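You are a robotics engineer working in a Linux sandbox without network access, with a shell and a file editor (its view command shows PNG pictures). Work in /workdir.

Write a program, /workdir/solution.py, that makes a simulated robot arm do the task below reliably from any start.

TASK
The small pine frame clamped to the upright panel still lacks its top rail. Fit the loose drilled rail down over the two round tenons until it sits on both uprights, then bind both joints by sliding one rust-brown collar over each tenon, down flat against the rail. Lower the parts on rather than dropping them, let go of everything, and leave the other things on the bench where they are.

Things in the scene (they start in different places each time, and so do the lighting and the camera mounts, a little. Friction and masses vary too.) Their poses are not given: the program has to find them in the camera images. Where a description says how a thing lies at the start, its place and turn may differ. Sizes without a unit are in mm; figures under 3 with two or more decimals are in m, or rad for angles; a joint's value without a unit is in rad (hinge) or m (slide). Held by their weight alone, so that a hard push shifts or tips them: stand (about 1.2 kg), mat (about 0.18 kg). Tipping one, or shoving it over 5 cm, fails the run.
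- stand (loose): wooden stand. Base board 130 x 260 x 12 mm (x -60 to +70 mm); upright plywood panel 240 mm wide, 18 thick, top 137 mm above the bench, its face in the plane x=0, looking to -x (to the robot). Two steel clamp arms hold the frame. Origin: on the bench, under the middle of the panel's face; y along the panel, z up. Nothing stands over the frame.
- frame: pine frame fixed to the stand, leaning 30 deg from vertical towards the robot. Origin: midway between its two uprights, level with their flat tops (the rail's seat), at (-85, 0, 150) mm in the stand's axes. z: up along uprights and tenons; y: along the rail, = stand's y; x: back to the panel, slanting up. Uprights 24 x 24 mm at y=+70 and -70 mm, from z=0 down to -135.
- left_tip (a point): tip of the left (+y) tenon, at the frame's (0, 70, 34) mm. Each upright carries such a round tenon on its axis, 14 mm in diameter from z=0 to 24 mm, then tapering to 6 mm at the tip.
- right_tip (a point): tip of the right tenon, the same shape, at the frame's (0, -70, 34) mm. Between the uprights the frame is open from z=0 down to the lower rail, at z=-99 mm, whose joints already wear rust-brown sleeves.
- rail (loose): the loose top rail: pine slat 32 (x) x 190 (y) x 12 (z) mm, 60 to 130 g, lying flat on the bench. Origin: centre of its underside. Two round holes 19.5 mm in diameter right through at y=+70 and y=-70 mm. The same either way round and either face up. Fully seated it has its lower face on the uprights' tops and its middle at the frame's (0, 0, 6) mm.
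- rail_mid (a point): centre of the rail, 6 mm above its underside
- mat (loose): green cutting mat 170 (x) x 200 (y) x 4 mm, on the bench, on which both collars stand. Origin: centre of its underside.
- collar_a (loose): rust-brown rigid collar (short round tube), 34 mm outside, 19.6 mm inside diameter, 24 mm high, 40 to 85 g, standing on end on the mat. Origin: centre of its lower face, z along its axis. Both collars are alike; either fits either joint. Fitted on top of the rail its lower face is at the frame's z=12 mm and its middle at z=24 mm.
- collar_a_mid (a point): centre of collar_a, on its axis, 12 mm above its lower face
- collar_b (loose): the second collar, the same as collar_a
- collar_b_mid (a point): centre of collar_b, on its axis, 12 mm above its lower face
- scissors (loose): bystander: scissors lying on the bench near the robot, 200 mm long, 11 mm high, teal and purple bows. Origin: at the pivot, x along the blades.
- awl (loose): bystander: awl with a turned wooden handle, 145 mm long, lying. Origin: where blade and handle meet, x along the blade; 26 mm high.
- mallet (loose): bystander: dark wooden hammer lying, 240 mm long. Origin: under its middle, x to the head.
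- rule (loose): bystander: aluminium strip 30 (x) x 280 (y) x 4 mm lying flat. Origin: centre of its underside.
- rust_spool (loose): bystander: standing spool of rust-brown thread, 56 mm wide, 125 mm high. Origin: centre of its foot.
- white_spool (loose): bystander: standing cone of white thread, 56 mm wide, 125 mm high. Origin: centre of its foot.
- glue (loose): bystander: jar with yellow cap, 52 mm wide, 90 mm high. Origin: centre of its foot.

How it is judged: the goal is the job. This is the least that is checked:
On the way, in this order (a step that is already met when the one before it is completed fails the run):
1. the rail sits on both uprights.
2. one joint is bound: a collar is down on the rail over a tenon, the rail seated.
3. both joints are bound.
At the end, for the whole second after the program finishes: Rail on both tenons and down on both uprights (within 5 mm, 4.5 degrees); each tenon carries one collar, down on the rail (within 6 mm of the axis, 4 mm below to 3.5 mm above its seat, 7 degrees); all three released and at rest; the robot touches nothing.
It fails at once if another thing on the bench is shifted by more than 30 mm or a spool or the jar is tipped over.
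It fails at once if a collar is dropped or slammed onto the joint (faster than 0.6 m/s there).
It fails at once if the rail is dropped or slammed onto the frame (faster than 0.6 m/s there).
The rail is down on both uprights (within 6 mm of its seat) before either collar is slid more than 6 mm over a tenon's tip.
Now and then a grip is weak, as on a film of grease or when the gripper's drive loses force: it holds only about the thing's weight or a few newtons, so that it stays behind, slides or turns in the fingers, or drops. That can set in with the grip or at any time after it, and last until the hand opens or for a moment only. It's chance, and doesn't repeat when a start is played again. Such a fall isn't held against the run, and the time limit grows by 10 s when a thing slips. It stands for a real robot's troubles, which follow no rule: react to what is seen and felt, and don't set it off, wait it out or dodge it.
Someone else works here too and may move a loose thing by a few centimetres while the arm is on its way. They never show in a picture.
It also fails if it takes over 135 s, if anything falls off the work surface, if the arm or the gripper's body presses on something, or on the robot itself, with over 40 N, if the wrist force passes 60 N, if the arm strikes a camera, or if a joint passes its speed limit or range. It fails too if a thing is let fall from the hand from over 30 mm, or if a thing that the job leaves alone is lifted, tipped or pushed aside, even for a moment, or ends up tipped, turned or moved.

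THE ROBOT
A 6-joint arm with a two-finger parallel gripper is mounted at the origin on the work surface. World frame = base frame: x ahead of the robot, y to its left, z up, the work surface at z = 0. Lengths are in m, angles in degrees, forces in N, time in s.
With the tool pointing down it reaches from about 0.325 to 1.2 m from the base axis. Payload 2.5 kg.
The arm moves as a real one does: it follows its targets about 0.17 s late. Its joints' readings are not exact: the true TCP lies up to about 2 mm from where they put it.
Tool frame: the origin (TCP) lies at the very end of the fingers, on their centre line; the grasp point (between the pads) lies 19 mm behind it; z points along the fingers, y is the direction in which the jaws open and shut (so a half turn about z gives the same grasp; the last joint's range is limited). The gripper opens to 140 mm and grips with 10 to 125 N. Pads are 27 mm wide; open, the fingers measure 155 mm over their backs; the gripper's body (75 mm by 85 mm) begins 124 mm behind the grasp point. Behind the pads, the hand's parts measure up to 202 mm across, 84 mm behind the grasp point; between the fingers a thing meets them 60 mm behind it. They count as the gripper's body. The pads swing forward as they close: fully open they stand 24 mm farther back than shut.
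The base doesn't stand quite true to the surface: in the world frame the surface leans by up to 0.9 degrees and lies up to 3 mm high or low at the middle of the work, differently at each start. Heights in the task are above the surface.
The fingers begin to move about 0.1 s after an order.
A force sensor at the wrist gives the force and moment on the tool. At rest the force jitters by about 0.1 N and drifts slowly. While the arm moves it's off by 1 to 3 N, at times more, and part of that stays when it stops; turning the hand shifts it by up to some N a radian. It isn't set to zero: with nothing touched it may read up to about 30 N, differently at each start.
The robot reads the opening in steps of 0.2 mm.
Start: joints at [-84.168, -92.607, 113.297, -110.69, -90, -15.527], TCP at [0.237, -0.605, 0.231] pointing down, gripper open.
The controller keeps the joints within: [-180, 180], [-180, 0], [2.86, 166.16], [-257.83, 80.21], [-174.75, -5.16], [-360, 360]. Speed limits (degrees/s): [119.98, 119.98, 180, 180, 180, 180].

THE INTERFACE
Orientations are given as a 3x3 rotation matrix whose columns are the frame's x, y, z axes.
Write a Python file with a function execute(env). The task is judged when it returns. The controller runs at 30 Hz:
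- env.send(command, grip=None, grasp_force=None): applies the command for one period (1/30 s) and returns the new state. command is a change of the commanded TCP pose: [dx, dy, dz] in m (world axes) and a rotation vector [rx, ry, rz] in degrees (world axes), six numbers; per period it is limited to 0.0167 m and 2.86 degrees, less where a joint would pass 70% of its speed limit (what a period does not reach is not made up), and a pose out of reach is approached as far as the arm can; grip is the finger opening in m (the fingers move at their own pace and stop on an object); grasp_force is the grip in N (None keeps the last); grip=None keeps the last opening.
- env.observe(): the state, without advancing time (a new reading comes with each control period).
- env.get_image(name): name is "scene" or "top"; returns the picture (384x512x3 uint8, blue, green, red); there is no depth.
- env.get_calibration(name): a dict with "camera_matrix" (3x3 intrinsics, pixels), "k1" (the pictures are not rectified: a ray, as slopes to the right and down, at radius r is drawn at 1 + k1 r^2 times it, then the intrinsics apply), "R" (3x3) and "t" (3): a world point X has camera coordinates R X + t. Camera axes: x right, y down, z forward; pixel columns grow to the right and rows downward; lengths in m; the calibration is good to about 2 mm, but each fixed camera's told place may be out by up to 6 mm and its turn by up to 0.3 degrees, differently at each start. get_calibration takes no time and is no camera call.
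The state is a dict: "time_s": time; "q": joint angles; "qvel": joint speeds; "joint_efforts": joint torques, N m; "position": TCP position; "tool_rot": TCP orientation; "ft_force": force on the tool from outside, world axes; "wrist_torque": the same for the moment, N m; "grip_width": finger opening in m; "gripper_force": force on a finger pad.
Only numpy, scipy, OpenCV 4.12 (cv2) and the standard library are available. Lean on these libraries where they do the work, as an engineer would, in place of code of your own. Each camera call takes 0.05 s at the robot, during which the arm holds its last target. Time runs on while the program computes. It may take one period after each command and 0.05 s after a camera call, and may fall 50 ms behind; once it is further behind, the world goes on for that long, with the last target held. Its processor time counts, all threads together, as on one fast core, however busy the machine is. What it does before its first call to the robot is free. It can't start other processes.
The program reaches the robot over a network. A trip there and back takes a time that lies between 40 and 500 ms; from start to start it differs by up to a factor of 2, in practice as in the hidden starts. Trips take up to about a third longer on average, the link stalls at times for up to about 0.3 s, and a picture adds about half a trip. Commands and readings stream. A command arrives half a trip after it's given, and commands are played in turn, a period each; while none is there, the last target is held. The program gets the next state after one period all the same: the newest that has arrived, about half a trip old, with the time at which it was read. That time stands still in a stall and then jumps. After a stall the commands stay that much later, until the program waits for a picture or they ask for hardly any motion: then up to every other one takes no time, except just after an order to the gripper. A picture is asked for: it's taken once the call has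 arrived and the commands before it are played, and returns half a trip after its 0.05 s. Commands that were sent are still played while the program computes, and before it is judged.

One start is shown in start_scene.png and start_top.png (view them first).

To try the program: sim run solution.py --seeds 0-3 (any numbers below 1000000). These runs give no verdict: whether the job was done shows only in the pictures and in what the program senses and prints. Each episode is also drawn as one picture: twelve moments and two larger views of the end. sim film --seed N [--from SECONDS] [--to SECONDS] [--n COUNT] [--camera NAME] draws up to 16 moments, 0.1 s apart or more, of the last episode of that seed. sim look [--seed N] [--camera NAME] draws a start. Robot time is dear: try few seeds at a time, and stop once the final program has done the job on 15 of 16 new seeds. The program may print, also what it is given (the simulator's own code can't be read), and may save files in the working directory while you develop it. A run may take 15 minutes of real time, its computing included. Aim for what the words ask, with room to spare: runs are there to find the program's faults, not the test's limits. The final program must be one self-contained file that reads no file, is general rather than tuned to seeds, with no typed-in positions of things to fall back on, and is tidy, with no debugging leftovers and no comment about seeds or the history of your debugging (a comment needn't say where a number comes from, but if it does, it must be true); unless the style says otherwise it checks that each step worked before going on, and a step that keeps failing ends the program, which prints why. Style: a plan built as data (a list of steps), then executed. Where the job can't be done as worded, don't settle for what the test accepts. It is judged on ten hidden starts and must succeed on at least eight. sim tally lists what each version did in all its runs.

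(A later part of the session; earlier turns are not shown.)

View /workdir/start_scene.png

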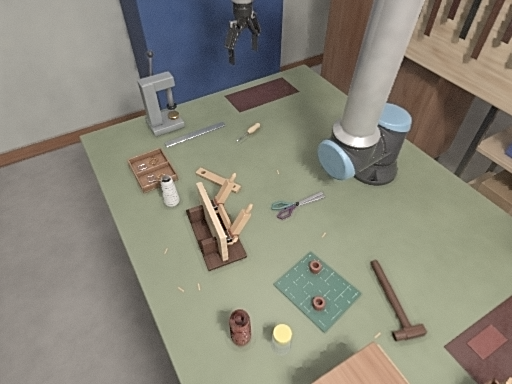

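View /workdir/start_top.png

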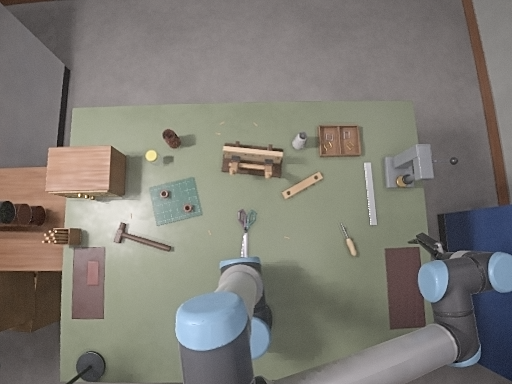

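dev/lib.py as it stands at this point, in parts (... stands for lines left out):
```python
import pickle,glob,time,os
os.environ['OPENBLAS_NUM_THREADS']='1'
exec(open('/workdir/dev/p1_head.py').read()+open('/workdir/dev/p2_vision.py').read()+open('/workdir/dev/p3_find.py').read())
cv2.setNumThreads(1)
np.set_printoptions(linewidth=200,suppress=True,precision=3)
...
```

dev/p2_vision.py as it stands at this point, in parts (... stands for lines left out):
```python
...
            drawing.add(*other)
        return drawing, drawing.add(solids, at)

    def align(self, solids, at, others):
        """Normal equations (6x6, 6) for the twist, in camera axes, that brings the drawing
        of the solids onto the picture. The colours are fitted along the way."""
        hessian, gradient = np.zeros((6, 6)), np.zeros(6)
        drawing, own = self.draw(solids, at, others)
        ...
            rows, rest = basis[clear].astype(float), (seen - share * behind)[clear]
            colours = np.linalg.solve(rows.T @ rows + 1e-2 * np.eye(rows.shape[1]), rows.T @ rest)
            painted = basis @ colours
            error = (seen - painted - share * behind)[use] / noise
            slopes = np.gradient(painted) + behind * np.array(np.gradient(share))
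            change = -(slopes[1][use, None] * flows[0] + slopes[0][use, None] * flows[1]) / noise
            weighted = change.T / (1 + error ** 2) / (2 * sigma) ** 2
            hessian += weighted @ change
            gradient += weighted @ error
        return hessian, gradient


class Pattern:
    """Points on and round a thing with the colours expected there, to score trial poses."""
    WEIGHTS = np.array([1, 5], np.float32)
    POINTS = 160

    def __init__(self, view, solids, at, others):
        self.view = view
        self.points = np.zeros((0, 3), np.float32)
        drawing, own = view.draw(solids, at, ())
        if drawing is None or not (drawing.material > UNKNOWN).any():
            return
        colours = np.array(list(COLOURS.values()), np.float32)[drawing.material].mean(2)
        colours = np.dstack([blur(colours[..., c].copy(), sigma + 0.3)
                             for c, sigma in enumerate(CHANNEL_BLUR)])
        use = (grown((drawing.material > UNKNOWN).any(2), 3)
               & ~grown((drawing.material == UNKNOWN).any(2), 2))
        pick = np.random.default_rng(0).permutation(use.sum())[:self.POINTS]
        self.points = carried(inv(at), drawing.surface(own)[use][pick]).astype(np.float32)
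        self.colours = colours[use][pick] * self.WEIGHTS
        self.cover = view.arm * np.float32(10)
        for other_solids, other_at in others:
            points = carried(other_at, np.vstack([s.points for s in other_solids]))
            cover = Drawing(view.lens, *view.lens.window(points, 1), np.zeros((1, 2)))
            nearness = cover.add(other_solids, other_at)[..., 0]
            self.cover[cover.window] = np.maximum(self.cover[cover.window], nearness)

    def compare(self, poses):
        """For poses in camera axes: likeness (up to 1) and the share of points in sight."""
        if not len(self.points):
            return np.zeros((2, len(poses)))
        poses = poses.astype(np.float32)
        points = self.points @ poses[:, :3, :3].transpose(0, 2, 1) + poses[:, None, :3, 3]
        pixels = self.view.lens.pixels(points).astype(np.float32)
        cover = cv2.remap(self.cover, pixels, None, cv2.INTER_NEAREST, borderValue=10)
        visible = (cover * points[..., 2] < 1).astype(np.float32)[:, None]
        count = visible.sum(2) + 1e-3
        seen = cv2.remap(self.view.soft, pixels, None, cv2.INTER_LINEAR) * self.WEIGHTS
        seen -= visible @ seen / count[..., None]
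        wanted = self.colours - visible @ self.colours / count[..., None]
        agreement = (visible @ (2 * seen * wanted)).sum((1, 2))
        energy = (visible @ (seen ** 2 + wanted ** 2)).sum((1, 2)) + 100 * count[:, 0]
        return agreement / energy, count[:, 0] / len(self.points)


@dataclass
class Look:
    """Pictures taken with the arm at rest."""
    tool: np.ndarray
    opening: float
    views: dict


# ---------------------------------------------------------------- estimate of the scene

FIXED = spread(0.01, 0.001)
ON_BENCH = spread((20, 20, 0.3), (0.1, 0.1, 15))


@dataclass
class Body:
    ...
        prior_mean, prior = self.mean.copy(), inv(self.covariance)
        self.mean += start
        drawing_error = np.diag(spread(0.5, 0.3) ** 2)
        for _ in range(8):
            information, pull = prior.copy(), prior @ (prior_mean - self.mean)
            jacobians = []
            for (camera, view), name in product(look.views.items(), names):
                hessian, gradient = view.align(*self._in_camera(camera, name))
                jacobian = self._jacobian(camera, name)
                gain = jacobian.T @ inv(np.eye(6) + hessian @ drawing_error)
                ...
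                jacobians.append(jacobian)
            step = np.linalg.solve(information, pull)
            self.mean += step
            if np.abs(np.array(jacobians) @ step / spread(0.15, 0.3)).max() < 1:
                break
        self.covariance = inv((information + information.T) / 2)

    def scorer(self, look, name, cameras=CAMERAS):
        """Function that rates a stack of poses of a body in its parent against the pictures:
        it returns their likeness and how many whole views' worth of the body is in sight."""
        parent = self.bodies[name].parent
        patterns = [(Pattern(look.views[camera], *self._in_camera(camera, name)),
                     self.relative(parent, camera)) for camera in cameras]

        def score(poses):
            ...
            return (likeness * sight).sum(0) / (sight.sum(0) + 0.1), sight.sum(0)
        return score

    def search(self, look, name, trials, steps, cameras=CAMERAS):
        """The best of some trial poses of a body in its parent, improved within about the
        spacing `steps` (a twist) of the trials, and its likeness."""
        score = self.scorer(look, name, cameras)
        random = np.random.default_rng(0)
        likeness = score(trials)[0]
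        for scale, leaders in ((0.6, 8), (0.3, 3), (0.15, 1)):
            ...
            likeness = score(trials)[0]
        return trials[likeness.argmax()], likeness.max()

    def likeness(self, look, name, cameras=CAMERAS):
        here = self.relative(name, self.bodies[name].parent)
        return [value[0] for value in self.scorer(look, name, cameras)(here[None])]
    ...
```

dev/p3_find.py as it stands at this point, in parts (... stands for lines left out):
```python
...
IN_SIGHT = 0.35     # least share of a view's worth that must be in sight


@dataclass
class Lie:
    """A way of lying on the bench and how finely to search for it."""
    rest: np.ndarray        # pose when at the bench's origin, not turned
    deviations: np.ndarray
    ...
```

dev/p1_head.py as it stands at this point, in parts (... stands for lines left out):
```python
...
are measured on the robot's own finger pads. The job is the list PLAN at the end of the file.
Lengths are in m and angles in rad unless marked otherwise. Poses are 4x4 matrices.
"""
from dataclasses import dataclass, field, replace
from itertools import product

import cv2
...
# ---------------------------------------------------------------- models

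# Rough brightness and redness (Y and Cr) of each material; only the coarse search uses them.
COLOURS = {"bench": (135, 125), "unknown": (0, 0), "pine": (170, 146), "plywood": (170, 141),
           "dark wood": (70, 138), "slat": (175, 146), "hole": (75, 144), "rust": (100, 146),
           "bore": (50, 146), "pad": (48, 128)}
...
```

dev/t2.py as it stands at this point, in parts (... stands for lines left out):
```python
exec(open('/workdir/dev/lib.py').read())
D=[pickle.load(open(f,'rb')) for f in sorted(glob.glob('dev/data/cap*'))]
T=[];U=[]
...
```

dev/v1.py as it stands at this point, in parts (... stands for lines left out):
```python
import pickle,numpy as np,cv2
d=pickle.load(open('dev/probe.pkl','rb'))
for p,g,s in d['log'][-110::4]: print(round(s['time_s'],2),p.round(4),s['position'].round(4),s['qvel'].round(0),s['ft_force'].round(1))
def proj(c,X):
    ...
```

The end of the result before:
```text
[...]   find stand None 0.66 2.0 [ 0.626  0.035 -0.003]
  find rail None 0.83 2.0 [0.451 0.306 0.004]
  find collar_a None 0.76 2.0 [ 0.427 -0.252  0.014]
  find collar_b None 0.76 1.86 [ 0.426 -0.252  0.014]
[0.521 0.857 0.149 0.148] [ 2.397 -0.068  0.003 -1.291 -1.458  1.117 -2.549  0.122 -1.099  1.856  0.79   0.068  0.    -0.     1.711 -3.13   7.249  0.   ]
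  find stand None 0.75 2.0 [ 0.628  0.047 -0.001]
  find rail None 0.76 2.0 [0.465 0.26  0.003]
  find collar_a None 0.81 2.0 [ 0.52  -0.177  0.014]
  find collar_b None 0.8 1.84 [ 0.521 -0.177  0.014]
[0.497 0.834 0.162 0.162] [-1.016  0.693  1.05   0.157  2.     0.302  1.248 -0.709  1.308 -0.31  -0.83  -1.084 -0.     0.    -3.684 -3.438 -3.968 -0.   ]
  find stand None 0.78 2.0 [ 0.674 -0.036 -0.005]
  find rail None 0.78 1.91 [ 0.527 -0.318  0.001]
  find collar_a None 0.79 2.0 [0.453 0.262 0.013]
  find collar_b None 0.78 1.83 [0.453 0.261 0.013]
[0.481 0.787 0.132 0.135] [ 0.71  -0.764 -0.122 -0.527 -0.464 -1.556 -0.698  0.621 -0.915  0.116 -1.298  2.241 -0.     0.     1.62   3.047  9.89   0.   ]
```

View /workdir/dev/a.png

View /workdir/dev/b.png

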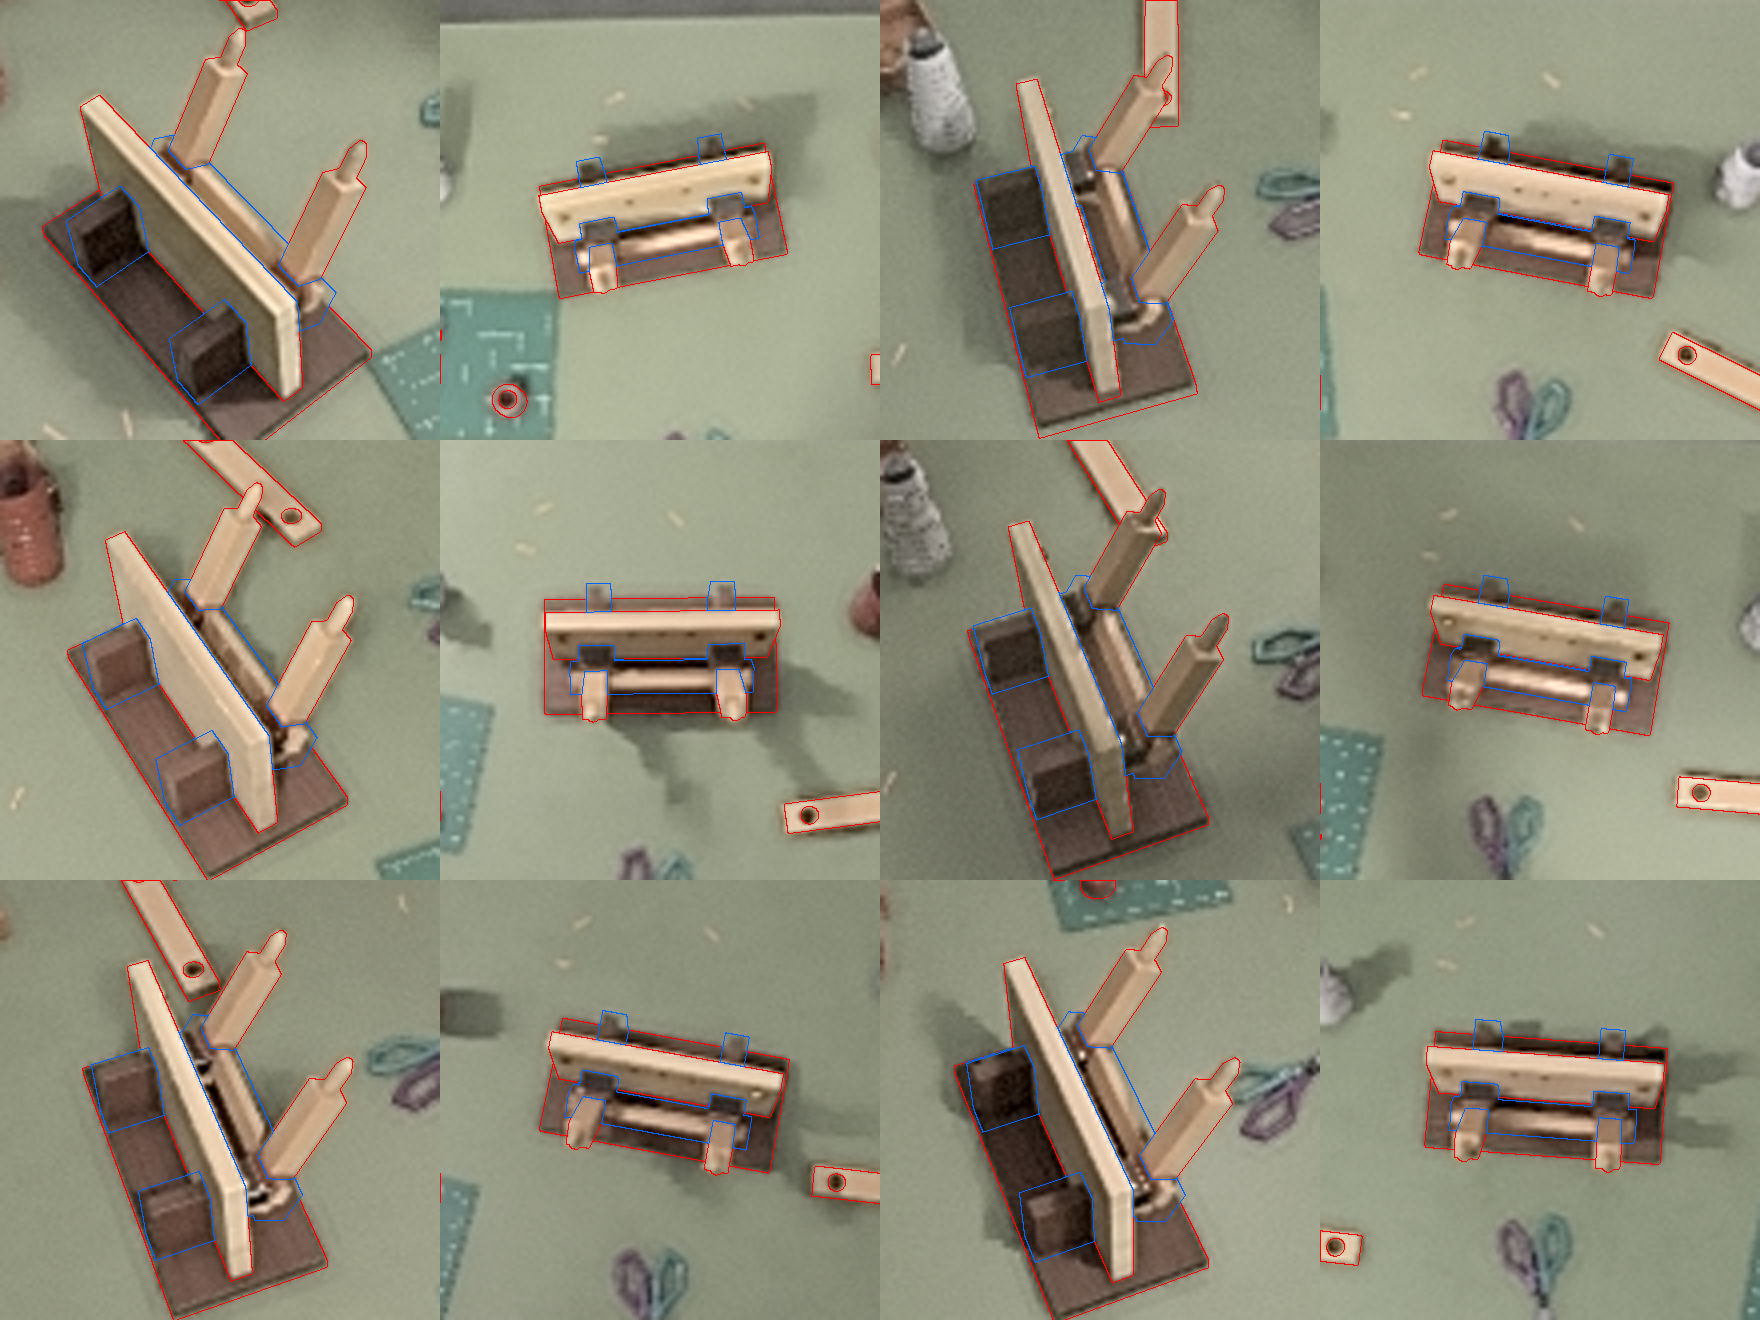

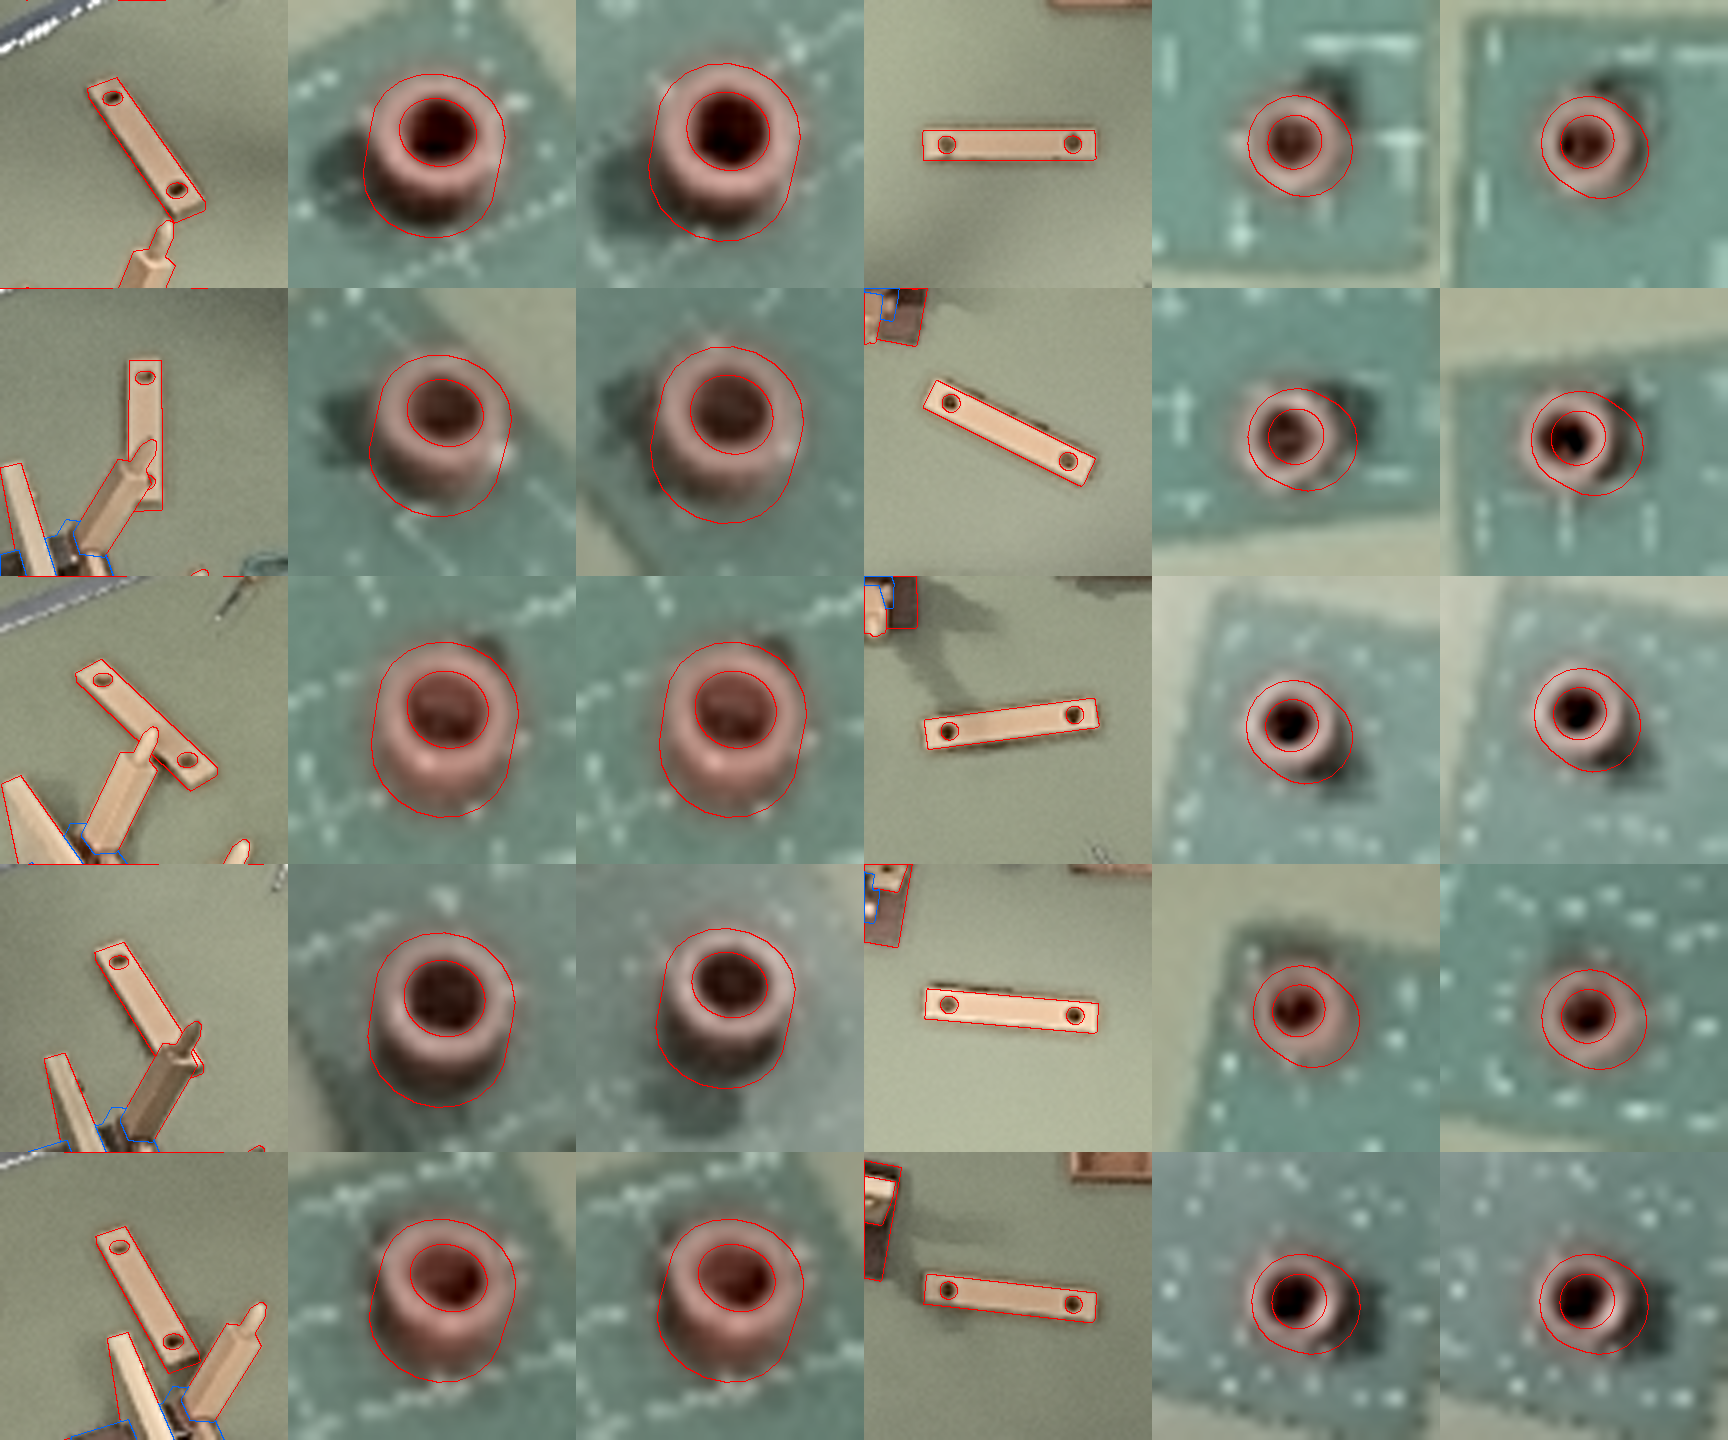

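```bash
cd /workdir; python3 - <<'E'
s=open('/workdir/dev/p2_vision.py').read()
def rep(a,b):
    global s
    assert s.count(a)==1,a
    s=s.replace(a,b)
rep('''    def align(self, solids, at, others):
        """Normal equations (6x6, 6) for the twist, in camera axes, that brings the drawing
        of the solids onto the picture. The colours are fitted along the way."""''','''    def align(self, solids, at, others, softness):
        """Normal equations (6x6, 6) for the twist, in camera axes, that brings the drawing
        of the solids onto the picture. The colours are fitted along the way. `softness`
        (pixels) blurs the comparison, so that it reaches further."""''')
rep('''            error = (seen - painted - share * behind)[use] / noise
            slopes = np.gradient(painted) + behind * np.array(np.gradient(share))
            change = -(slopes[1][use, None] * flows[0] + slopes[0][use, None] * flows[1]) / noise
            weighted = change.T / (1 + error ** 2) / (2 * sigma) ** 2
''','''            slopes = np.gradient(painted) + behind * np.array(np.gradient(share))
            layers = np.dstack([seen - painted - share * behind, *slopes]) / noise
            if softness:
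                layers = blur(layers * clear[..., None], softness)
            error, down, right = layers[use].T
            change = -(right[:, None] * flows[0] + down[:, None] * flows[1])
            weighted = change.T / (1 + (error / (1 + 2 * softness)) ** 2) / (2 * sigma) ** 2
''')
rep('''        for _ in range(8):
            information''','''        for softness in (1.2, 1.2, 0.6, 0, 0, 0, 0, 0):
            information''')
rep("view.align(*self._in_camera(camera, name))","view.align(*self._in_camera(camera, name), softness)")
rep("if np.abs(np.array(jacobians) @ step / spread(0.15, 0.3)).max() < 1:","if not softness and np.abs(np.array(jacobians) @ step / spread(0.25, 0.5)).max() < 1:")
i=s.index("class Pattern:");j=s.index("@dataclass\nclass Look")
s=s[:i]+'''class Pattern:
    """Points on and round a thing, with the colours expected there, to rate trial poses."""
    PALETTE = np.array(list(COLOURS.values()), np.float32)
    WEIGHTS = np.array([1, 5], np.float32)
    POINTS = 160

    def __init__(self, view, solids, at, others):
        self.lens = view.lens
        self.points = np.zeros((0, 3), np.float32)
        drawing, own = view.draw(solids, at, ())
        if drawing is None or not (drawing.material > UNKNOWN).any():
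            return
        known = drawing.material > UNKNOWN
        use = grown(known.any(2), 3) & ~grown((drawing.material == UNKNOWN).any(2), 2)
        pick = tuple(np.random.default_rng(0).permutation(np.argwhere(use))[:self.POINTS].T)
        self.points = carried(inv(at), drawing.surface(own)[pick]).astype(np.float32)
        self.share = self.softened(np.dstack([known.mean(2)] * 2))[pick]
        self.colours = self.softened((self.PALETTE[drawing.material] * known[..., None]).mean(2))[pick]

        # What the picture would show without the thing, and how near that is.
        self.cover = view.arm * np.float32(10)
        backdrop = np.full_like(view.soft, COLOURS["bench"])
        for other_solids, other_at in others:
            points = carried(other_at, np.vstack([s.points for s in other_solids]))
            other = Drawing(self.lens, *self.lens.window(points, 1), np.zeros((1, 2)))
            nearness, material = other.add(other_solids, other_at)[..., 0], other.material[..., 0]
            nearer = nearness > self.cover[other.window]
            self.cover[other.window][nearer] = np.where(material == UNKNOWN, 10, nearness)[nearer]
            backdrop[other.window][nearer] = self.PALETTE[material[nearer]]
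        self.layers = np.dstack([view.soft, self.softened(backdrop)])

    @staticmethod
    def softened(image):
        return np.dstack([blur(image[..., c].astype(np.float32), sigma + 0.3)
                          for c, sigma in enumerate(CHANNEL_BLUR)])

    def compare(self, poses):
        """For poses in camera axes: how alike (up to 1) the changes from the backdrop are that
        are seen and that the thing would make, and the share of the points in sight."""
        if not len(self.points):
            return np.zeros((2, len(poses)))
        poses = poses.astype(np.float32)
        points = self.points @ poses[:, :3, :3].transpose(0, 2, 1) + poses[:, None, :3, 3]
        pixels = self.lens.pixels(points).astype(np.float32)
        cover = cv2.remap(self.cover, pixels, None, cv2.INTER_NEAREST, borderValue=10)
        visible = (cover * points[..., 2] < 1).astype(np.float32)[:, None]
        count = visible.sum(2) + 1e-3
        layers = cv2.remap(self.layers, pixels, None, cv2.INTER_LINEAR)
        seen = (layers[..., :2] - layers[..., 2:]) * self.WEIGHTS
        wanted = (self.colours - self.share * layers[..., 2:]) * self.WEIGHTS
        seen -= visible @ seen / count[..., None]
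        wanted -= visible @ wanted / count[..., None]
        agreement = (visible @ (2 * seen * wanted)).sum((1, 2))
        energy = (visible @ (seen ** 2 + wanted ** 2)).sum((1, 2)) + 100 * count[:, 0]
        return agreement / energy, count[:, 0] / len(self.points)


'''+s[j:]
rep('"unknown": (0, 0)','') if 0 else None
rep("def scorer(self, look, name, cameras=CAMERAS):","def scorer(self, look, name, cameras=None):")
rep("for camera in cameras]","for camera in cameras or look.views]")
rep("def search(self, look, name, trials, steps, cameras=CAMERAS):","def search(self, look, name, trials, steps):")
rep("score = self.scorer(look, name, cameras)\n","score = self.scorer(look, name)\n")
rep("def likeness(self, look, name, cameras=CAMERAS):","def likeness(self, look, name, cameras=None):")
open('/workdir/dev/p2_vision.py','w').write(s)
E
sed -i 's/"unknown": (0, 0)/"unknown": (90, 132)/' dev/p1_head.py
cat > dev/p3_find.py <<'E'
# ---------------------------------------------------------------- finding things

WORK_LOW, WORK_HIGH = np.array([0.15, -0.65]), np.array([0.92, 0.65])   # bench within reach
LIKELY = 0.5        # least likeness that counts as seeing a thing
IN_SIGHT = 0.35     # least share of a view's worth that must be in sight
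IN_HAND = spread((4, 0.3, 4), (0.3, 4, 0.3))
ON_TENON = spread((2, 2, 6), (3, 3, 1.5))


@dataclass
class Lie:
    """A way of lying on the bench and how finely to search for it."""
    rest: np.ndarray        # pose when at the bench's origin, not turned
    deviations: np.ndarray
    step: float
    yaws: np.ndarray
    warm_point: tuple = (0, 0, 0)   # a point of the thing that is redder than the bench


LIES = {
    "stand": Lie(pose(), ON_BENCH, 12 * MM, span(56, 8) * DEG, (9 * MM, 0, 0.137)),
    "rail": Lie(pose(6 * MM * Z), ON_BENCH, 9 * MM, span(90, 7.5) * DEG),
    "collar": Lie(pose(15 * MM * Z), spread((10, 10, 2), 0.1), 5 * MM, np.zeros(1)),
}


def kind(name):
    return name.split("_")[0]


def promising(scene, look, name, points):
    """Which points on the bench look reddish in some picture and are not in another part."""
    result = np.zeros(len(points), bool)
    for camera, view in look.views.items():
        pixels = view.lens.pixels(carried(scene.relative("bench", camera), points))
        u, v = np.clip(pixels.round().astype(int), 0, PICTURE_SIZE - 1).T
        result |= view.soft[v, u, 1] > COLOURS["bench"][1] + 8
    for other in ("collar_a", "collar_b"):
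        if other != name and scene.knows(other):
            result &= norm(points - scene.relative(other, "bench")[:3, 3], axis=1) > 30 * MM
    return result


def find(scene, look, name, parent, start, trials, steps, deviations):
    """Search among trial poses in `parent` for a thing that looks as it would at `start`, and
    fit it. Returns whether it was seen; if not, the scene is left as it was."""
    backup = scene.backup()
    for _ in range(2):
        scene.place(name, parent, start, deviations)
        start = scene.search(look, name, trials, steps)[0]
        trials, steps = start[None], steps / 2
    scene.place(name, parent, start, deviations)
    scene.refine(look, [name])
    likeness, sight = scene.likeness(look, name)
    print('  find', name, parent, likeness.round(2), sight.round(2), (scene.relative(name,parent)[:3, 3]*1000).round(1), (twist_between(np.eye(4),scene.relative(name,parent))[3:]/DEG).round(1))  #DBG
    if likeness < LIKELY or sight < IN_SIGHT:
        scene.restore(backup)
        return False
    return True


def find_on_bench(scene, look, name, radius=None):
    """Find a thing within `radius` of its last place, or anywhere on the bench."""
    lie = LIES[kind(name)]
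    if radius is None:
        start = moved(lie.rest, (*(WORK_LOW + WORK_HIGH) / 2, 0))
        reach, yaws = (WORK_HIGH - WORK_LOW) / 2, lie.yaws
    else:
        start = scene.relative(name, "bench")
        reach, yaws = (radius, radius), lie.yaws[np.abs(lie.yaws) < 35 * DEG]
    twists = grid(span(reach[0], lie.step), span(reach[1], lie.step), 0, 0, 0, 0)
    points = carried(start, np.array(lie.warm_point)) + twists[:, :3]
    twists = twists[promising(scene, look, name, points) | ~twists.any(1)]
    trials = nudged_many(start, (twists[:, None] + grid(0, 0, 0, 0, 0, yaws)).reshape(-1, 6))
    steps = np.array([lie.step, lie.step, 0, 0, 0, np.ptp(yaws) / len(yaws)])
    return find(scene, look, name, "bench", start, trials, steps, lie.deviations)


def find_in_hand(scene, look, name):
    """Find a held part, which may have slid or turned between the pads."""
    start = scene.relative(name, "hand")
    turns = span(30, 5) * DEG if name == "rail" else 0
    trials = nudged_many(start, grid(span(21, 3) * MM, 0, span(15, 3) * MM, 0, turns, 0))
    steps = spread((3, 0, 3), (0, 5 * (name == "rail"), 0))
    return find(scene, look, name, "hand", start, trials, steps, IN_HAND)


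def find_on_frame(scene, look, name, seat):
    """Find a part on its seat, or stuck on the way down to it."""
    turns = span(12, 3) * DEG if name == "rail" else 0
    trials = seat @ nudged_many(np.eye(4), grid(0, 0, np.arange(0, 36, 3) * MM, turns, 0, 0))
    return find(scene, look, name, "stand", seat, trials, spread(2, 2 * (name == "rail")), ON_TENON)


E
cat > dev/p4_robot.py <<'E'
# ---------------------------------------------------------------- motion

RATE = 30
TRAVEL_SPEED, TURN_SPEED = 0.35, 70 * DEG
JOINT_SHARE = 0.5   # of the joints' speed limits; the controller cuts commands short at 0.7


def trajectory(start, waypoints, speed):
    """One pose per control period along straight lines through the waypoints, with rounded
    corners and within the speed limits."""
    corners = np.array([np.zeros(6)] + [twist_between(start, w) for w in waypoints])
    twists = np.vstack([np.linspace(a, b, 40) for a, b in zip(corners, corners[1:])])
    joints = arm_posture(nudged_many(start, twists))[0]
    if not ((joints > JOINT_RANGE[:, 0]) & (joints < JOINT_RANGE[:, 1])).all():
        raise StepFailed("the way leads out of the arm's reach")
    change = np.diff(twists, axis=0)
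    turning = np.abs(np.diff(np.unwrap(joints, axis=0), axis=0)) / (JOINT_SHARE * JOINT_SPEED)
    durations = np.c_[norm(change[:, :3], axis=1) / speed,
                      norm(change[:, 3:], axis=1) / TURN_SPEED, turning].max(1)
    times = np.r_[0, np.cumsum(durations + 1e-9)]
    window = 7 if speed > 0.15 else 3
    clock = np.arange(1 - window, np.ceil(times[-1] * RATE) + window) / RATE
    twists = np.array([np.interp(clock, times, column) for column in twists.T]).T
    for _ in range(2):
        twists = uniform_filter1d(twists, window, axis=0, mode="nearest")
    return nudged_many(start, twists)


class Robot:
    """Streams commands and keeps track of the pose that they add up to."""

    def __init__(self, env):
        self.env = env
        self.state = env.observe()
        self.target = self.tool
        self.forces = deque([self.state["ft_force"]], maxlen=6)
        self.opening = self.state["grip_width"]
        self.held_width = None

    @property
    def tool(self):
        return pose_from(self.state["tool_rot"], self.state["position"])

    @property
    def holding(self):
        return self.held_width is not None and self.state["grip_width"] > self.held_width - 5 * MM

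    def force(self, readings):
        return np.mean(list(self.forces)[-readings:], axis=0)

    def send(self, target):
        twist = twist_between(self.target, target)
        self.state = self.env.send(np.r_[twist[:3], twist[3:] / DEG], self.opening, GRIP_FORCE)
        self.target = target
        self.forces.append(self.state["ft_force"])

    def wait(self, seconds, until=lambda: False):
        """Hold still for at most `seconds`. Returns whether `until` came true."""
        for _ in range(round(seconds * RATE)):
            self.send(self.target)
            if until():
                return True
        return False

    def settle(self):
        """Wait for the readings to reach the target. If they come to rest elsewhere, a command
        was cut short, and the target is where they are."""
        def still():
            return np.abs(self.state["qvel"]).max() < 0.4

        def arrived():
            return still() and np.abs(twist_between(self.tool, self.target) / spread(0.4, 0.1)).max() < 1
        if not self.wait(1.5, arrived) and still():
            print('RESYNC', twist_between(self.tool, self.target))  #DBG
            self.target = self.tool

    def move(self, *waypoints, speed=TRAVEL_SPEED, until=lambda: False):
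        """Move through the waypoints. Returns whether `until` came true and ended the move."""
        for target in trajectory(self.target, waypoints, speed):
            self.send(target)
            if until():
                return True
        return False

    def feel(self, goal, speed, limit):
        """Move to `goal` unless the force changes by `limit` first; in that case go back to
        where it was felt, since the commands run ahead of the readings. Returns the change."""
        before = self.force(6)

        def felt():
            return norm(self.force(3) - before) > limit
        if not self.move(goal, speed=speed, until=felt):
            return None
        change = self.force(3) - before
        self.move(self.tool, speed=0.1)
        return change

    def open(self, opening):
        self.opening, self.held_width = opening, None
        if not self.wait(2.5, lambda: abs(self.state["grip_width"] - opening) < 2 * MM):
            raise StepFailed("the fingers do not open")

    def close(self):
        """Close the fingers and return the width at which they stop."""
        start, widths = self.state["grip_width"], deque(maxlen=5)

        def stopped():
            widths.append((self.state["time_s"], self.state["grip_width"]))
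            times, values = np.array(widths).T
            return values[0] < start - 2 * MM and np.ptp(values) < 0.5 * MM and np.ptp(times) > 0.1
        self.opening = 0.0
        self.wait(3, stopped)
        self.held_width = self.state["grip_width"]
        return self.held_width


E
cat > dev/p5_job.py <<'E'
# ---------------------------------------------------------------- grasps and seats

GRIP_FORCE = 15         # N; light enough for a part to slide in the pads before anything is harmed
GRASP_OPENING = 66 * MM
SAFE_HEIGHT = 0.24      # of the TCP, above all that stands on the bench
HOVER = 50 * MM         # above a grasp, while looking
HALF_TURN = pose(turn=np.pi * Z)
DOWN = pose(turn=np.pi * X)
WIDTH = {"rail": 32 * MM, "collar": 34 * MM}
HALF_HEIGHT = {"rail": 6 * MM, "collar": 12 * MM}

# Turns that leave a part as it was, and poses of the tool in the part's axes.
SYMMETRIES = {
    "rail": [flip @ turn for flip in (np.eye(4), DOWN) for turn in (np.eye(4), HALF_TURN)],
    "collar": [flip @ pose(turn=yaw * DEG * Z) for flip in (np.eye(4), DOWN)
               for yaw in range(0, 360, 10)],
}
GRASPS = {
    "rail": [pose(-2 * MM * Z, np.pi / 2 * Z) @ DOWN],
    "collar": [pose(-5 * MM * Z) @ DOWN],
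}

# Seats, in the stand's axes.
RAIL_SEAT = FRAME @ pose(6 * MM * Z)
LEFT_SEAT = FRAME @ pose((0, TENON_Y["left"], 24 * MM))
RIGHT_SEAT = FRAME @ pose((0, TENON_Y["right"], 24 * MM))


def backed_off(tool, distance):
    return tool @ pose(-distance * Z)


def turn_between(one, other):
    return norm(twist_between(one, other)[3:])


def reachable(tool):
    joints = arm_posture(tool[None])[0][0]
    inside = (joints > JOINT_RANGE[:, 0] + 5 * DEG) & (joints < JOINT_RANGE[:, 1] - 5 * DEG)
    return inside.all()


def hand_points(opening):
    """Points all over the hand's solids, in tool axes."""
    return np.vstack([np.linspace(s.points[a], s.points[b], 5) for s in hand_model(opening)
                      for a, b in combinations(range(len(s.points)), 2) if len(s.points) < 16])


def clearance(scene, points, ignore):
    """About the least distance from some points to the known things."""
    least = np.inf
    for name, body in scene.bodies.items():
        if name not in ("hand", ignore) and body.solids and scene.knows(name):
            local = carried(inv(scene.pose(name)), points).T
            for solid in body.solids:
                least = min(least, (solid.planes[:, :3] @ local + solid.planes[:, 3:]).max(0).min())
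    return least


def choose_grasp(job, name):
    """The tool pose in the part's axes that is easiest to reach and leaves room round the hand."""
    scene, points = job.scene, hand_points(GRASP_OPENING)
    part, best = scene.pose(name), (np.inf, None)
    for symmetry, grasp in product(SYMMETRIES[kind(name)], GRASPS[kind(name)]):
        tool = part @ symmetry @ grasp
        if tool[2, 2] > -0.6 or not reachable(tool):
            continue
        room = clearance(scene, carried(tool, points), name)
        cost = turn_between(job.robot.target, tool) - 100 * min(room, 30 * MM)
        if room > 2 * MM and cost < best[0]:
            best = cost, symmetry @ grasp
    if best[1] is None:
        raise StepFailed(f"there is no room to grasp {name}")
    return best[1]


def seated_tool(job, name, seat):
    """Tool pose that puts the held part on its seat. Of the equal ones, that which keeps the
    hand upright and lets both cameras look in between the pads."""
    scene = job.scene
    seat = scene.pose("stand") @ seat
    to_tool = inv(scene.pose(name)) @ scene.bodies["hand"].anchor
    eyes = np.array([(inv(seat) @ scene.pose(camera))[:2, 3] for camera in CAMERAS])
    between = seat[:3, :2] @ (eyes / norm(eyes, axis=1, keepdims=True)).mean(0)

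    def cost(tool):
        return (10 * tool[2, 2] + 2 * abs(tool[:3, 1] @ between)
                + 0.5 * turn_between(job.robot.target, tool))
    return min((seat @ symmetry @ to_tool for symmetry in SYMMETRIES[kind(name)]), key=cost)


def entry_height(name, seat):
    """How far above its seat a part's lower face is level with the tenons' tips."""
    return TENON_LENGTH + HALF_HEIGHT[kind(name)] - (inv(FRAME) @ seat)[2, 3]


def is_seated(scene, name, seat):
    offset = inv(seat) @ scene.relative(name, "stand")
    tilt = np.arccos(min(abs(offset[2, 2]), 1))
    print('  seat offset', name, (offset[:3,3]*1000).round(1), round(tilt/DEG,1))  #DBG
    return (norm(offset[:2, 3]) < 5 * MM and abs(offset[2, 3]) < 3.5 * MM
            and tilt < (4 if name == "rail" else 10) * DEG)


# ---------------------------------------------------------------- the job

class Job:
    """What the steps share."""

    def __init__(self, env):
        self.env = env
        self.robot = Robot(env)
        self.scene = Scene({name: env.get_calibration(name) for name in CAMERAS})
        self.home = self.robot.tool
        self.fitted = set()
        self.overview = self.look()

    def look(self, cameras=CAMERAS):
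        self.robot.wait(0.25)
        pictures = {name: self.env.get_image(name) for name in cameras}
        self.robot.settle()
        return self.scene.take(pictures, self.robot.tool, self.robot.state["grip_width"])

    def travel(self, goal, approach=Z):
        """Go to `goal` over the top of everything, arriving against the direction `approach`.
        Stops early if a held part is lost."""
        here, robot = self.robot.target, self.robot
        waypoints = [goal]
        if norm((goal - here)[:2, 3]) > 80 * MM:
            waypoints = [moved(here, Z * max(SAFE_HEIGHT - here[2, 3], 0)),
                         moved(goal, approach * max(SAFE_HEIGHT - goal[2, 3], 0) / approach[2]), goal]
        robot.move(*waypoints)

    def axis(self):
        """Direction of the tenons."""
        return (self.scene.pose("stand") @ FRAME)[:3, 2]

    def find_stand(self, look):
        if not find_on_bench(self.scene, look, "stand", radius=60 * MM):
            raise StepFailed("the stand is not to be seen")

    def check_grip(self, name):
        if not self.robot.holding:
            self.scene.forget(name)
            raise StepFailed(f"{name} has slipped out of the hand")


def calibrate(job, side):
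    """Show the pads to both cameras, on one side of the bench and against a plain background."""
    def clutter(tool):
        total = 0
        for camera, view in job.overview.views.items():
            pads = carried(inv(job.scene.pose(camera)) @ tool, grid(0, (-0.05, 0.05), (-0.05, 0.01)))
            low, high = view.lens.window(pads, 4)
            patch = view.image[low[1]:high[1], low[0]:high[0]]
            total += norm(patch.std((0, 1)) * Pattern.WEIGHTS) + max(110 - patch[..., 0].mean(), 0)
        return total + 40 * abs(abs(tool[1, 3]) - 0.25)

    spots = [pose((x, side * y, SAFE_HEIGHT - 0.02), np.arctan2(side * y, x) / 2 * Z)
             @ pose(turn=-55 * DEG * Y) @ DOWN
             for x, y in grid(np.linspace(0.62, 0.72, 6), np.linspace(0.1, 0.4, 11))]
    job.robot.opening = GRASP_OPENING
    job.travel(min(spots, key=clutter))
    job.scene.calibrate(job.look())


def survey(job):
    """Find the stand and the loose parts in pictures that the arm is out of."""
    if job.overview is None:
        job.travel(job.home)
        job.overview = job.look()
    look, job.overview = job.overview, None
    job.scene.pose_hand(look)
    for name in ("stand", "rail", "collar_a", "collar_b"):
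        if not find_on_bench(job.scene, look, name):
            raise StepFailed(f"{name} is not to be seen")


def search_for(job, name, seat):
    """Find a part whose place is not known: from here, or else with the arm out of the way."""
    for viewpoint in (None, job.home):
        if viewpoint is not None:
            job.travel(viewpoint)
        look = job.look()
        job.find_stand(look)
        if find_on_frame(job.scene, look, name, seat) or find_on_bench(job.scene, look, name):
            return
    raise StepFailed(f"{name} is not to be seen")


def pick(job, name, seat):
    """Go to a part, look again in case it has been moved, grasp it and lift it."""
    robot, scene = job.robot, job.scene
    robot.opening, robot.held_width = GRASP_OPENING, None
    if not scene.knows(name):
        search_for(job, name, seat)
        if scene.bodies[name].parent == "stand" and is_seated(scene, name, seat):
            job.fitted.add(name)
            return
    for _ in range(4):
        before = scene.pose(name)
        job.travel(backed_off(before @ choose_grasp(job, name), HOVER))
        look = job.look()
        scene.refine(look, ["hand"])
        if not find_on_bench(scene, look, name, radius=70 * MM):
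            scene.forget(name)
            raise StepFailed(f"{name} is no longer where it was")
        print('  shift', (twist_between(before, scene.pose(name))/spread(1,1)).round(1))  #DBG
        if norm((scene.pose(name) - before)[:3, 3]) < 8 * MM:
            break
    grasp = choose_grasp(job, name)
    tool = scene.pose(name) @ grasp
    robot.move(backed_off(tool, 25 * MM), tool, speed=0.08)
    robot.settle()
    width = robot.close()
    print('  width', width, robot.state['gripper_force'])  #DBG
    if abs(width - WIDTH[kind(name)]) > 3 * MM:
        robot.open(GRASP_OPENING)
        robot.move(backed_off(tool, HOVER), speed=0.1)
        scene.forget(name)
        raise StepFailed(f"the fingers closed to {width / MM:.0f} mm, not on {name}")
    scene.place(name, "hand", inv(grasp), IN_HAND)
    robot.move(backed_off(tool, HOVER), speed=0.12)
    robot.settle()
    job.check_grip(name)


def line_up(job, name, seat):
    """Hold the part over its seat, and look where the stand is and how the part sits in the hand."""
    robot, scene = job.robot, job.scene
    for _ in range(4):
        job.check_grip(name)
        before = seated_tool(job, name, seat)
        job.travel(moved(before, (entry_height(name, seat) + 22 * MM) * job.axis()), job.axis())
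        look = job.look()
        job.check_grip(name)
        job.find_stand(look)
        if not find_in_hand(scene, look, name):
            raise StepFailed(f"{name} is not to be seen in the hand")
        scene.refine(look, ["hand"])
        print('  shift', (twist_between(before, seated_tool(job, name, seat))/spread(1,1)).round(1))  #DBG
        if norm((seated_tool(job, name, seat) - before)[:3, 3]) < 8 * MM:
            return
    raise StepFailed(f"{name} does not come to rest over its seat")


def lower(job, name, seat):
    """Slide the part down the tenons until it is felt to sit."""
    robot, axis = job.robot, job.axis()
    seated, entry = seated_tool(job, name, seat), entry_height(name, seat)
    robot.move(moved(seated, (entry + 12 * MM) * axis), moved(seated, (entry + 4 * MM) * axis), speed=0.06)
    job.check_grip(name)
    force = robot.feel(moved(seated, 4 * MM * axis), speed=0.025, limit=5)
    if force is None:
        force = robot.feel(moved(seated, -5 * MM * axis), speed=0.005, limit=2.5)
    robot.settle()
    height = (robot.target - seated)[:3, 3] @ axis
    print('  lowered', round(height*1000,1), force)  #DBG
    if height > 6 * MM:
        robot.move(moved(seated, (entry + 22 * MM) * axis), speed=0.06)
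        raise StepFailed(f"{name} met resistance {height / MM:.0f} mm above its seat")


def let_go(job, name, seat):
    """Open the fingers, draw back, and look whether the part sits as it should."""
    robot, scene = job.robot, job.scene
    robot.open(WIDTH[kind(name)] + 20 * MM)
    scene.forget(name)
    robot.move(moved(robot.target, 40 * MM * job.axis()),
               moved(robot.target, 40 * MM * job.axis() + 50 * MM * Z), speed=0.15)
    look = job.look()
    job.find_stand(look)
    if not (find_on_frame(scene, look, name, seat) and is_seated(scene, name, seat)):
        raise StepFailed(f"{name} is not on its seat")
    job.fitted.add(name)


@dataclass
class Step:
    action: callable
    arguments: tuple = ()
    back: int = 0       # how many steps to go back after a failure
    tries: int = 4


def fitting(name, seat):
    return [Step(pick, (name, seat)),
            Step(line_up, (name, seat), back=1),
            Step(lower, (name, seat), back=1),
            Step(let_go, (name, seat), back=3)]


PLAN = [
    Step(calibrate, (-1,)),
    Step(calibrate, (1,)),
    Step(survey),
    *fitting("rail", RAIL_SEAT),
    *fitting("collar_a", LEFT_SEAT),
    *fitting("collar_b", RIGHT_SEAT),
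]


def execute(env):
    cv2.setNumThreads(1)
    job = Job(env)
    failures = [0] * len(PLAN)
    index = 0
    while index < len(PLAN):
        step = PLAN[index]
        if step.arguments and step.arguments[0] in job.fitted:
            index += 1
            continue
        label = f"{step.action.__name__} {step.arguments[0] if step.arguments else ''}"
        try:
            step.action(job, *step.arguments)
            print(f"{job.robot.state['time_s']:5.1f} s  {label}: done")
            index += 1
        except StepFailed as reason:
            print(f"{job.robot.state['time_s']:5.1f} s  {label}: {reason}")
            failures[index] += 1
            if failures[index] >= step.tries:
                print(f"Giving up: {label} failed {step.tries} times.")
                return
            index -= step.back
E
sed -i 's/^from itertools import product/from itertools import combinations, product/; s/^from dataclasses/from collections import deque\nfrom dataclasses/' dev/p1_head.py
cat > dev/shim.py <<'E'

import pickle as _pk, traceback as _tb
_execute=execute
def execute(env):
    tag='%.4f'%env.get_calibration('scene')['t'][0];print('tag',tag)
    f=open('/workdir/dev/rec/%s.pkl'%tag,'wb');log=[]
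    def dump(*a): _pk.dump(a,f);f.flush()
    dump('cal',{n:env.get_calibration(n) for n in CAMERAS})
    def snap(sc): return sc.mean.copy(),sc.covariance.copy(),{n:(b.parent,b.anchor) for n,b in sc.bodies.items()}
    _take=Scene.take;_send=Robot.send;st={'sc':None}
    def take(self,pictures,tool,opening):
        dump('look',pictures,tool,opening,snap(self),env.observe()['time_s']);st['sc']=self
        return _take(self,pictures,tool,opening)
    def send(self,target):
        if st['sc'] is not None: dump('after',snap(st['sc']));st['sc']=None
        _send(self,target);log.append((target,self.opening,self.state))
        if len(log)>=5: dump('log',list(log));log.clear()
    Scene.take=take;Robot.send=send
    try: _execute(env)
    finally:
        if st['sc'] is not None: dump('after',snap(st['sc']))
        dump('log',log);Scene.take=_take;Robot.send=_send
E
mkdir -p dev/rec; cat > dev/build.sh <<'E'
cd /workdir/dev; cat p1_head.py p2_vision.py p3_find.py p4_robot.py p5_job.py > all.py; cat all.py shim.py > dbg.py; grep -v '#DBG' all.py > ../solution.py
E
sh dev/build.sh; sed -i "s#^exec(open.*#exec(open('/workdir/dev/all.py').read())#" dev/lib.py; python3 dev/t2.py | cut -c1-150 | head -30
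cat > dev/t3.py <<'E'
exec(open('/workdir/dev/lib.py').read())
d=pickle.load(open('dev/probe.pkl','rb'))
for i in (0,7,11,16):
    st=d['shots'][i]['state'];print(arm_posture(pose_from(st['tool_rot'],st['position'])[None])[0]/DEG-st['q'])
print(len(hand_points(.066)))
E
python3 dev/t3.py
```

```text
  find stand bench 0.76 2.0 [694.9  49.9  -0. ] [ 0.   0.  10.3]
  find rail bench 0.82 1.98 [ 522.5 -272.9    6. ] [ 0.   0.  -1.1]
  find collar_a bench 0.74 2.0 [572.7 317.   15.2] [ 0. -0. -0.]
  find collar_b bench 0.74 2.0 [495.5 220.7  15.2] [-0.  0. -0.]
[0.744 1.183 0.221 0.224] [-0.557  2.827  2.985  0.461  0.936 -1.845  0.671 -2.82  -2.134 -2.74  -1.42   0.416 -0.    -0.    -1.331  0.564 10.942 -0. 
  find stand bench 0.81 2.0 [674.5 -36.9   0. ] [  0.    0.  -11.2]
  find rail bench 0.84 1.85 [ 493.7 -248.9    6. ] [ -0.   0. -27.]
  find collar_a bench 0.74 2.0 [556.5 350.3  16.3] [-0. -0.  0.]
  find collar_b bench 0.74 2.0 [462.4 246.3  16.5] [-0.  0.  0.]
[0.646 1.134 0.219 0.218] [ 2.207 -1.607 -4.486 -0.427 -3.142  0.079 -2.126  1.61   0.177  1.416  0.239  1.595 -0.    -0.     6.733  9.787  1.624  0. 
  find stand bench 0.72 2.0 [673.4 -37.8  -0. ] [-0.  -0.   1.9]
  find rail bench 0.82 1.96 [ 510.2 -274.7    5.9] [0.  0.  8.7]
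  find collar_a bench 0.78 2.0 [594.1 307.   14.2] [-0.  0.  0.]
  find collar_b bench 0.78 2.0 [499.1 226.4  14.8] [-0.  0.  0.]
[0.716 1.161 0.22  0.227] [ 0.434  0.021  1.377 -1.399  1.441 -0.583 -0.44   0.252  3.112  0.805  1.615  0.752  0.    -0.    -7.014  1.598 -7.711 -0. 
  find stand bench 0.73 2.0 [670.5 -15.5   0. ] [ 0.   0.  -9.4]
  find rail bench 0.82 1.78 [ 518.3 -259.3    6. ] [-0.   0.  -4.2]
  find collar_a bench 0.77 2.0 [577.4 330.1  15. ] [ 0. -0.  0.]
  find collar_b bench 0.76 2.0 [469.2 247.9  15.7] [-0. -0. -0.]
[0.646 1.152 0.214 0.221] [ 0.605 -1.106 -2.959  1.376 -0.912 -1.712 -0.418  1.127  2.68   0.036 -1.408  2.535 -0.    -0.     0.436  2.771  5.445 -0. 
  find stand bench 0.79 2.0 [644.7   4.9  -0. ] [ 0.  -0.  -9.4]
  find rail bench 0.81 1.99 [ 546.2 -258.4    6. ] [ 0.   0.  -5.4]
  find collar_a bench 0.77 2.0 [427.7 283.4  14.8] [-0.  0. -0.]
  find collar_b bench 0.73 2.0 [544.1 364.   14.7] [-0.  0. -0.]
[0.668 1.18  0.221 0.223] [ 2.748  0.037  3.116 -3.789 -0.141  0.107 -2.579  0.2   -1.229  1.145  2.692  1.316 -0.    -0.    -2.949  8.321 -1.367 -0. 
  find stand bench 0.79 2.0 [639.1   7.2  -0. ] [ 0. -0. -5.]
  find rail bench 0.81 2.0 [488.2 307.9   6.1] [ 0.   0.  -7.2]
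  find collar_a bench 0.79 2.0 [ 393.1 -342.7   14.9] [0. 0. 0.]
  find collar_b bench 0.78 2.0 [ 486.6 -275.7   14.9] [ 0.  0. -0.]
[0.643 1.181 0.226 0.215] [-0.552  0.235 -2.024  0.006 -0.781 -1.936  0.405 -0.437  2.511 -0.706 -0.513  1.591  0.     0.    -0.761  9.062  3.461  0. 
[[-0.014 -0.048  0.021  0.027  0.    -0.014]]
[[ 0.028 -0.08  -0.029  0.091 -0.01   0.032]]
[[ 0.007 -0.06  -0.007  0.065 -0.003  0.007]]
[[  -0.038   -0.101   -0.034    0.129    0.024 -360.03 ]]
940
```

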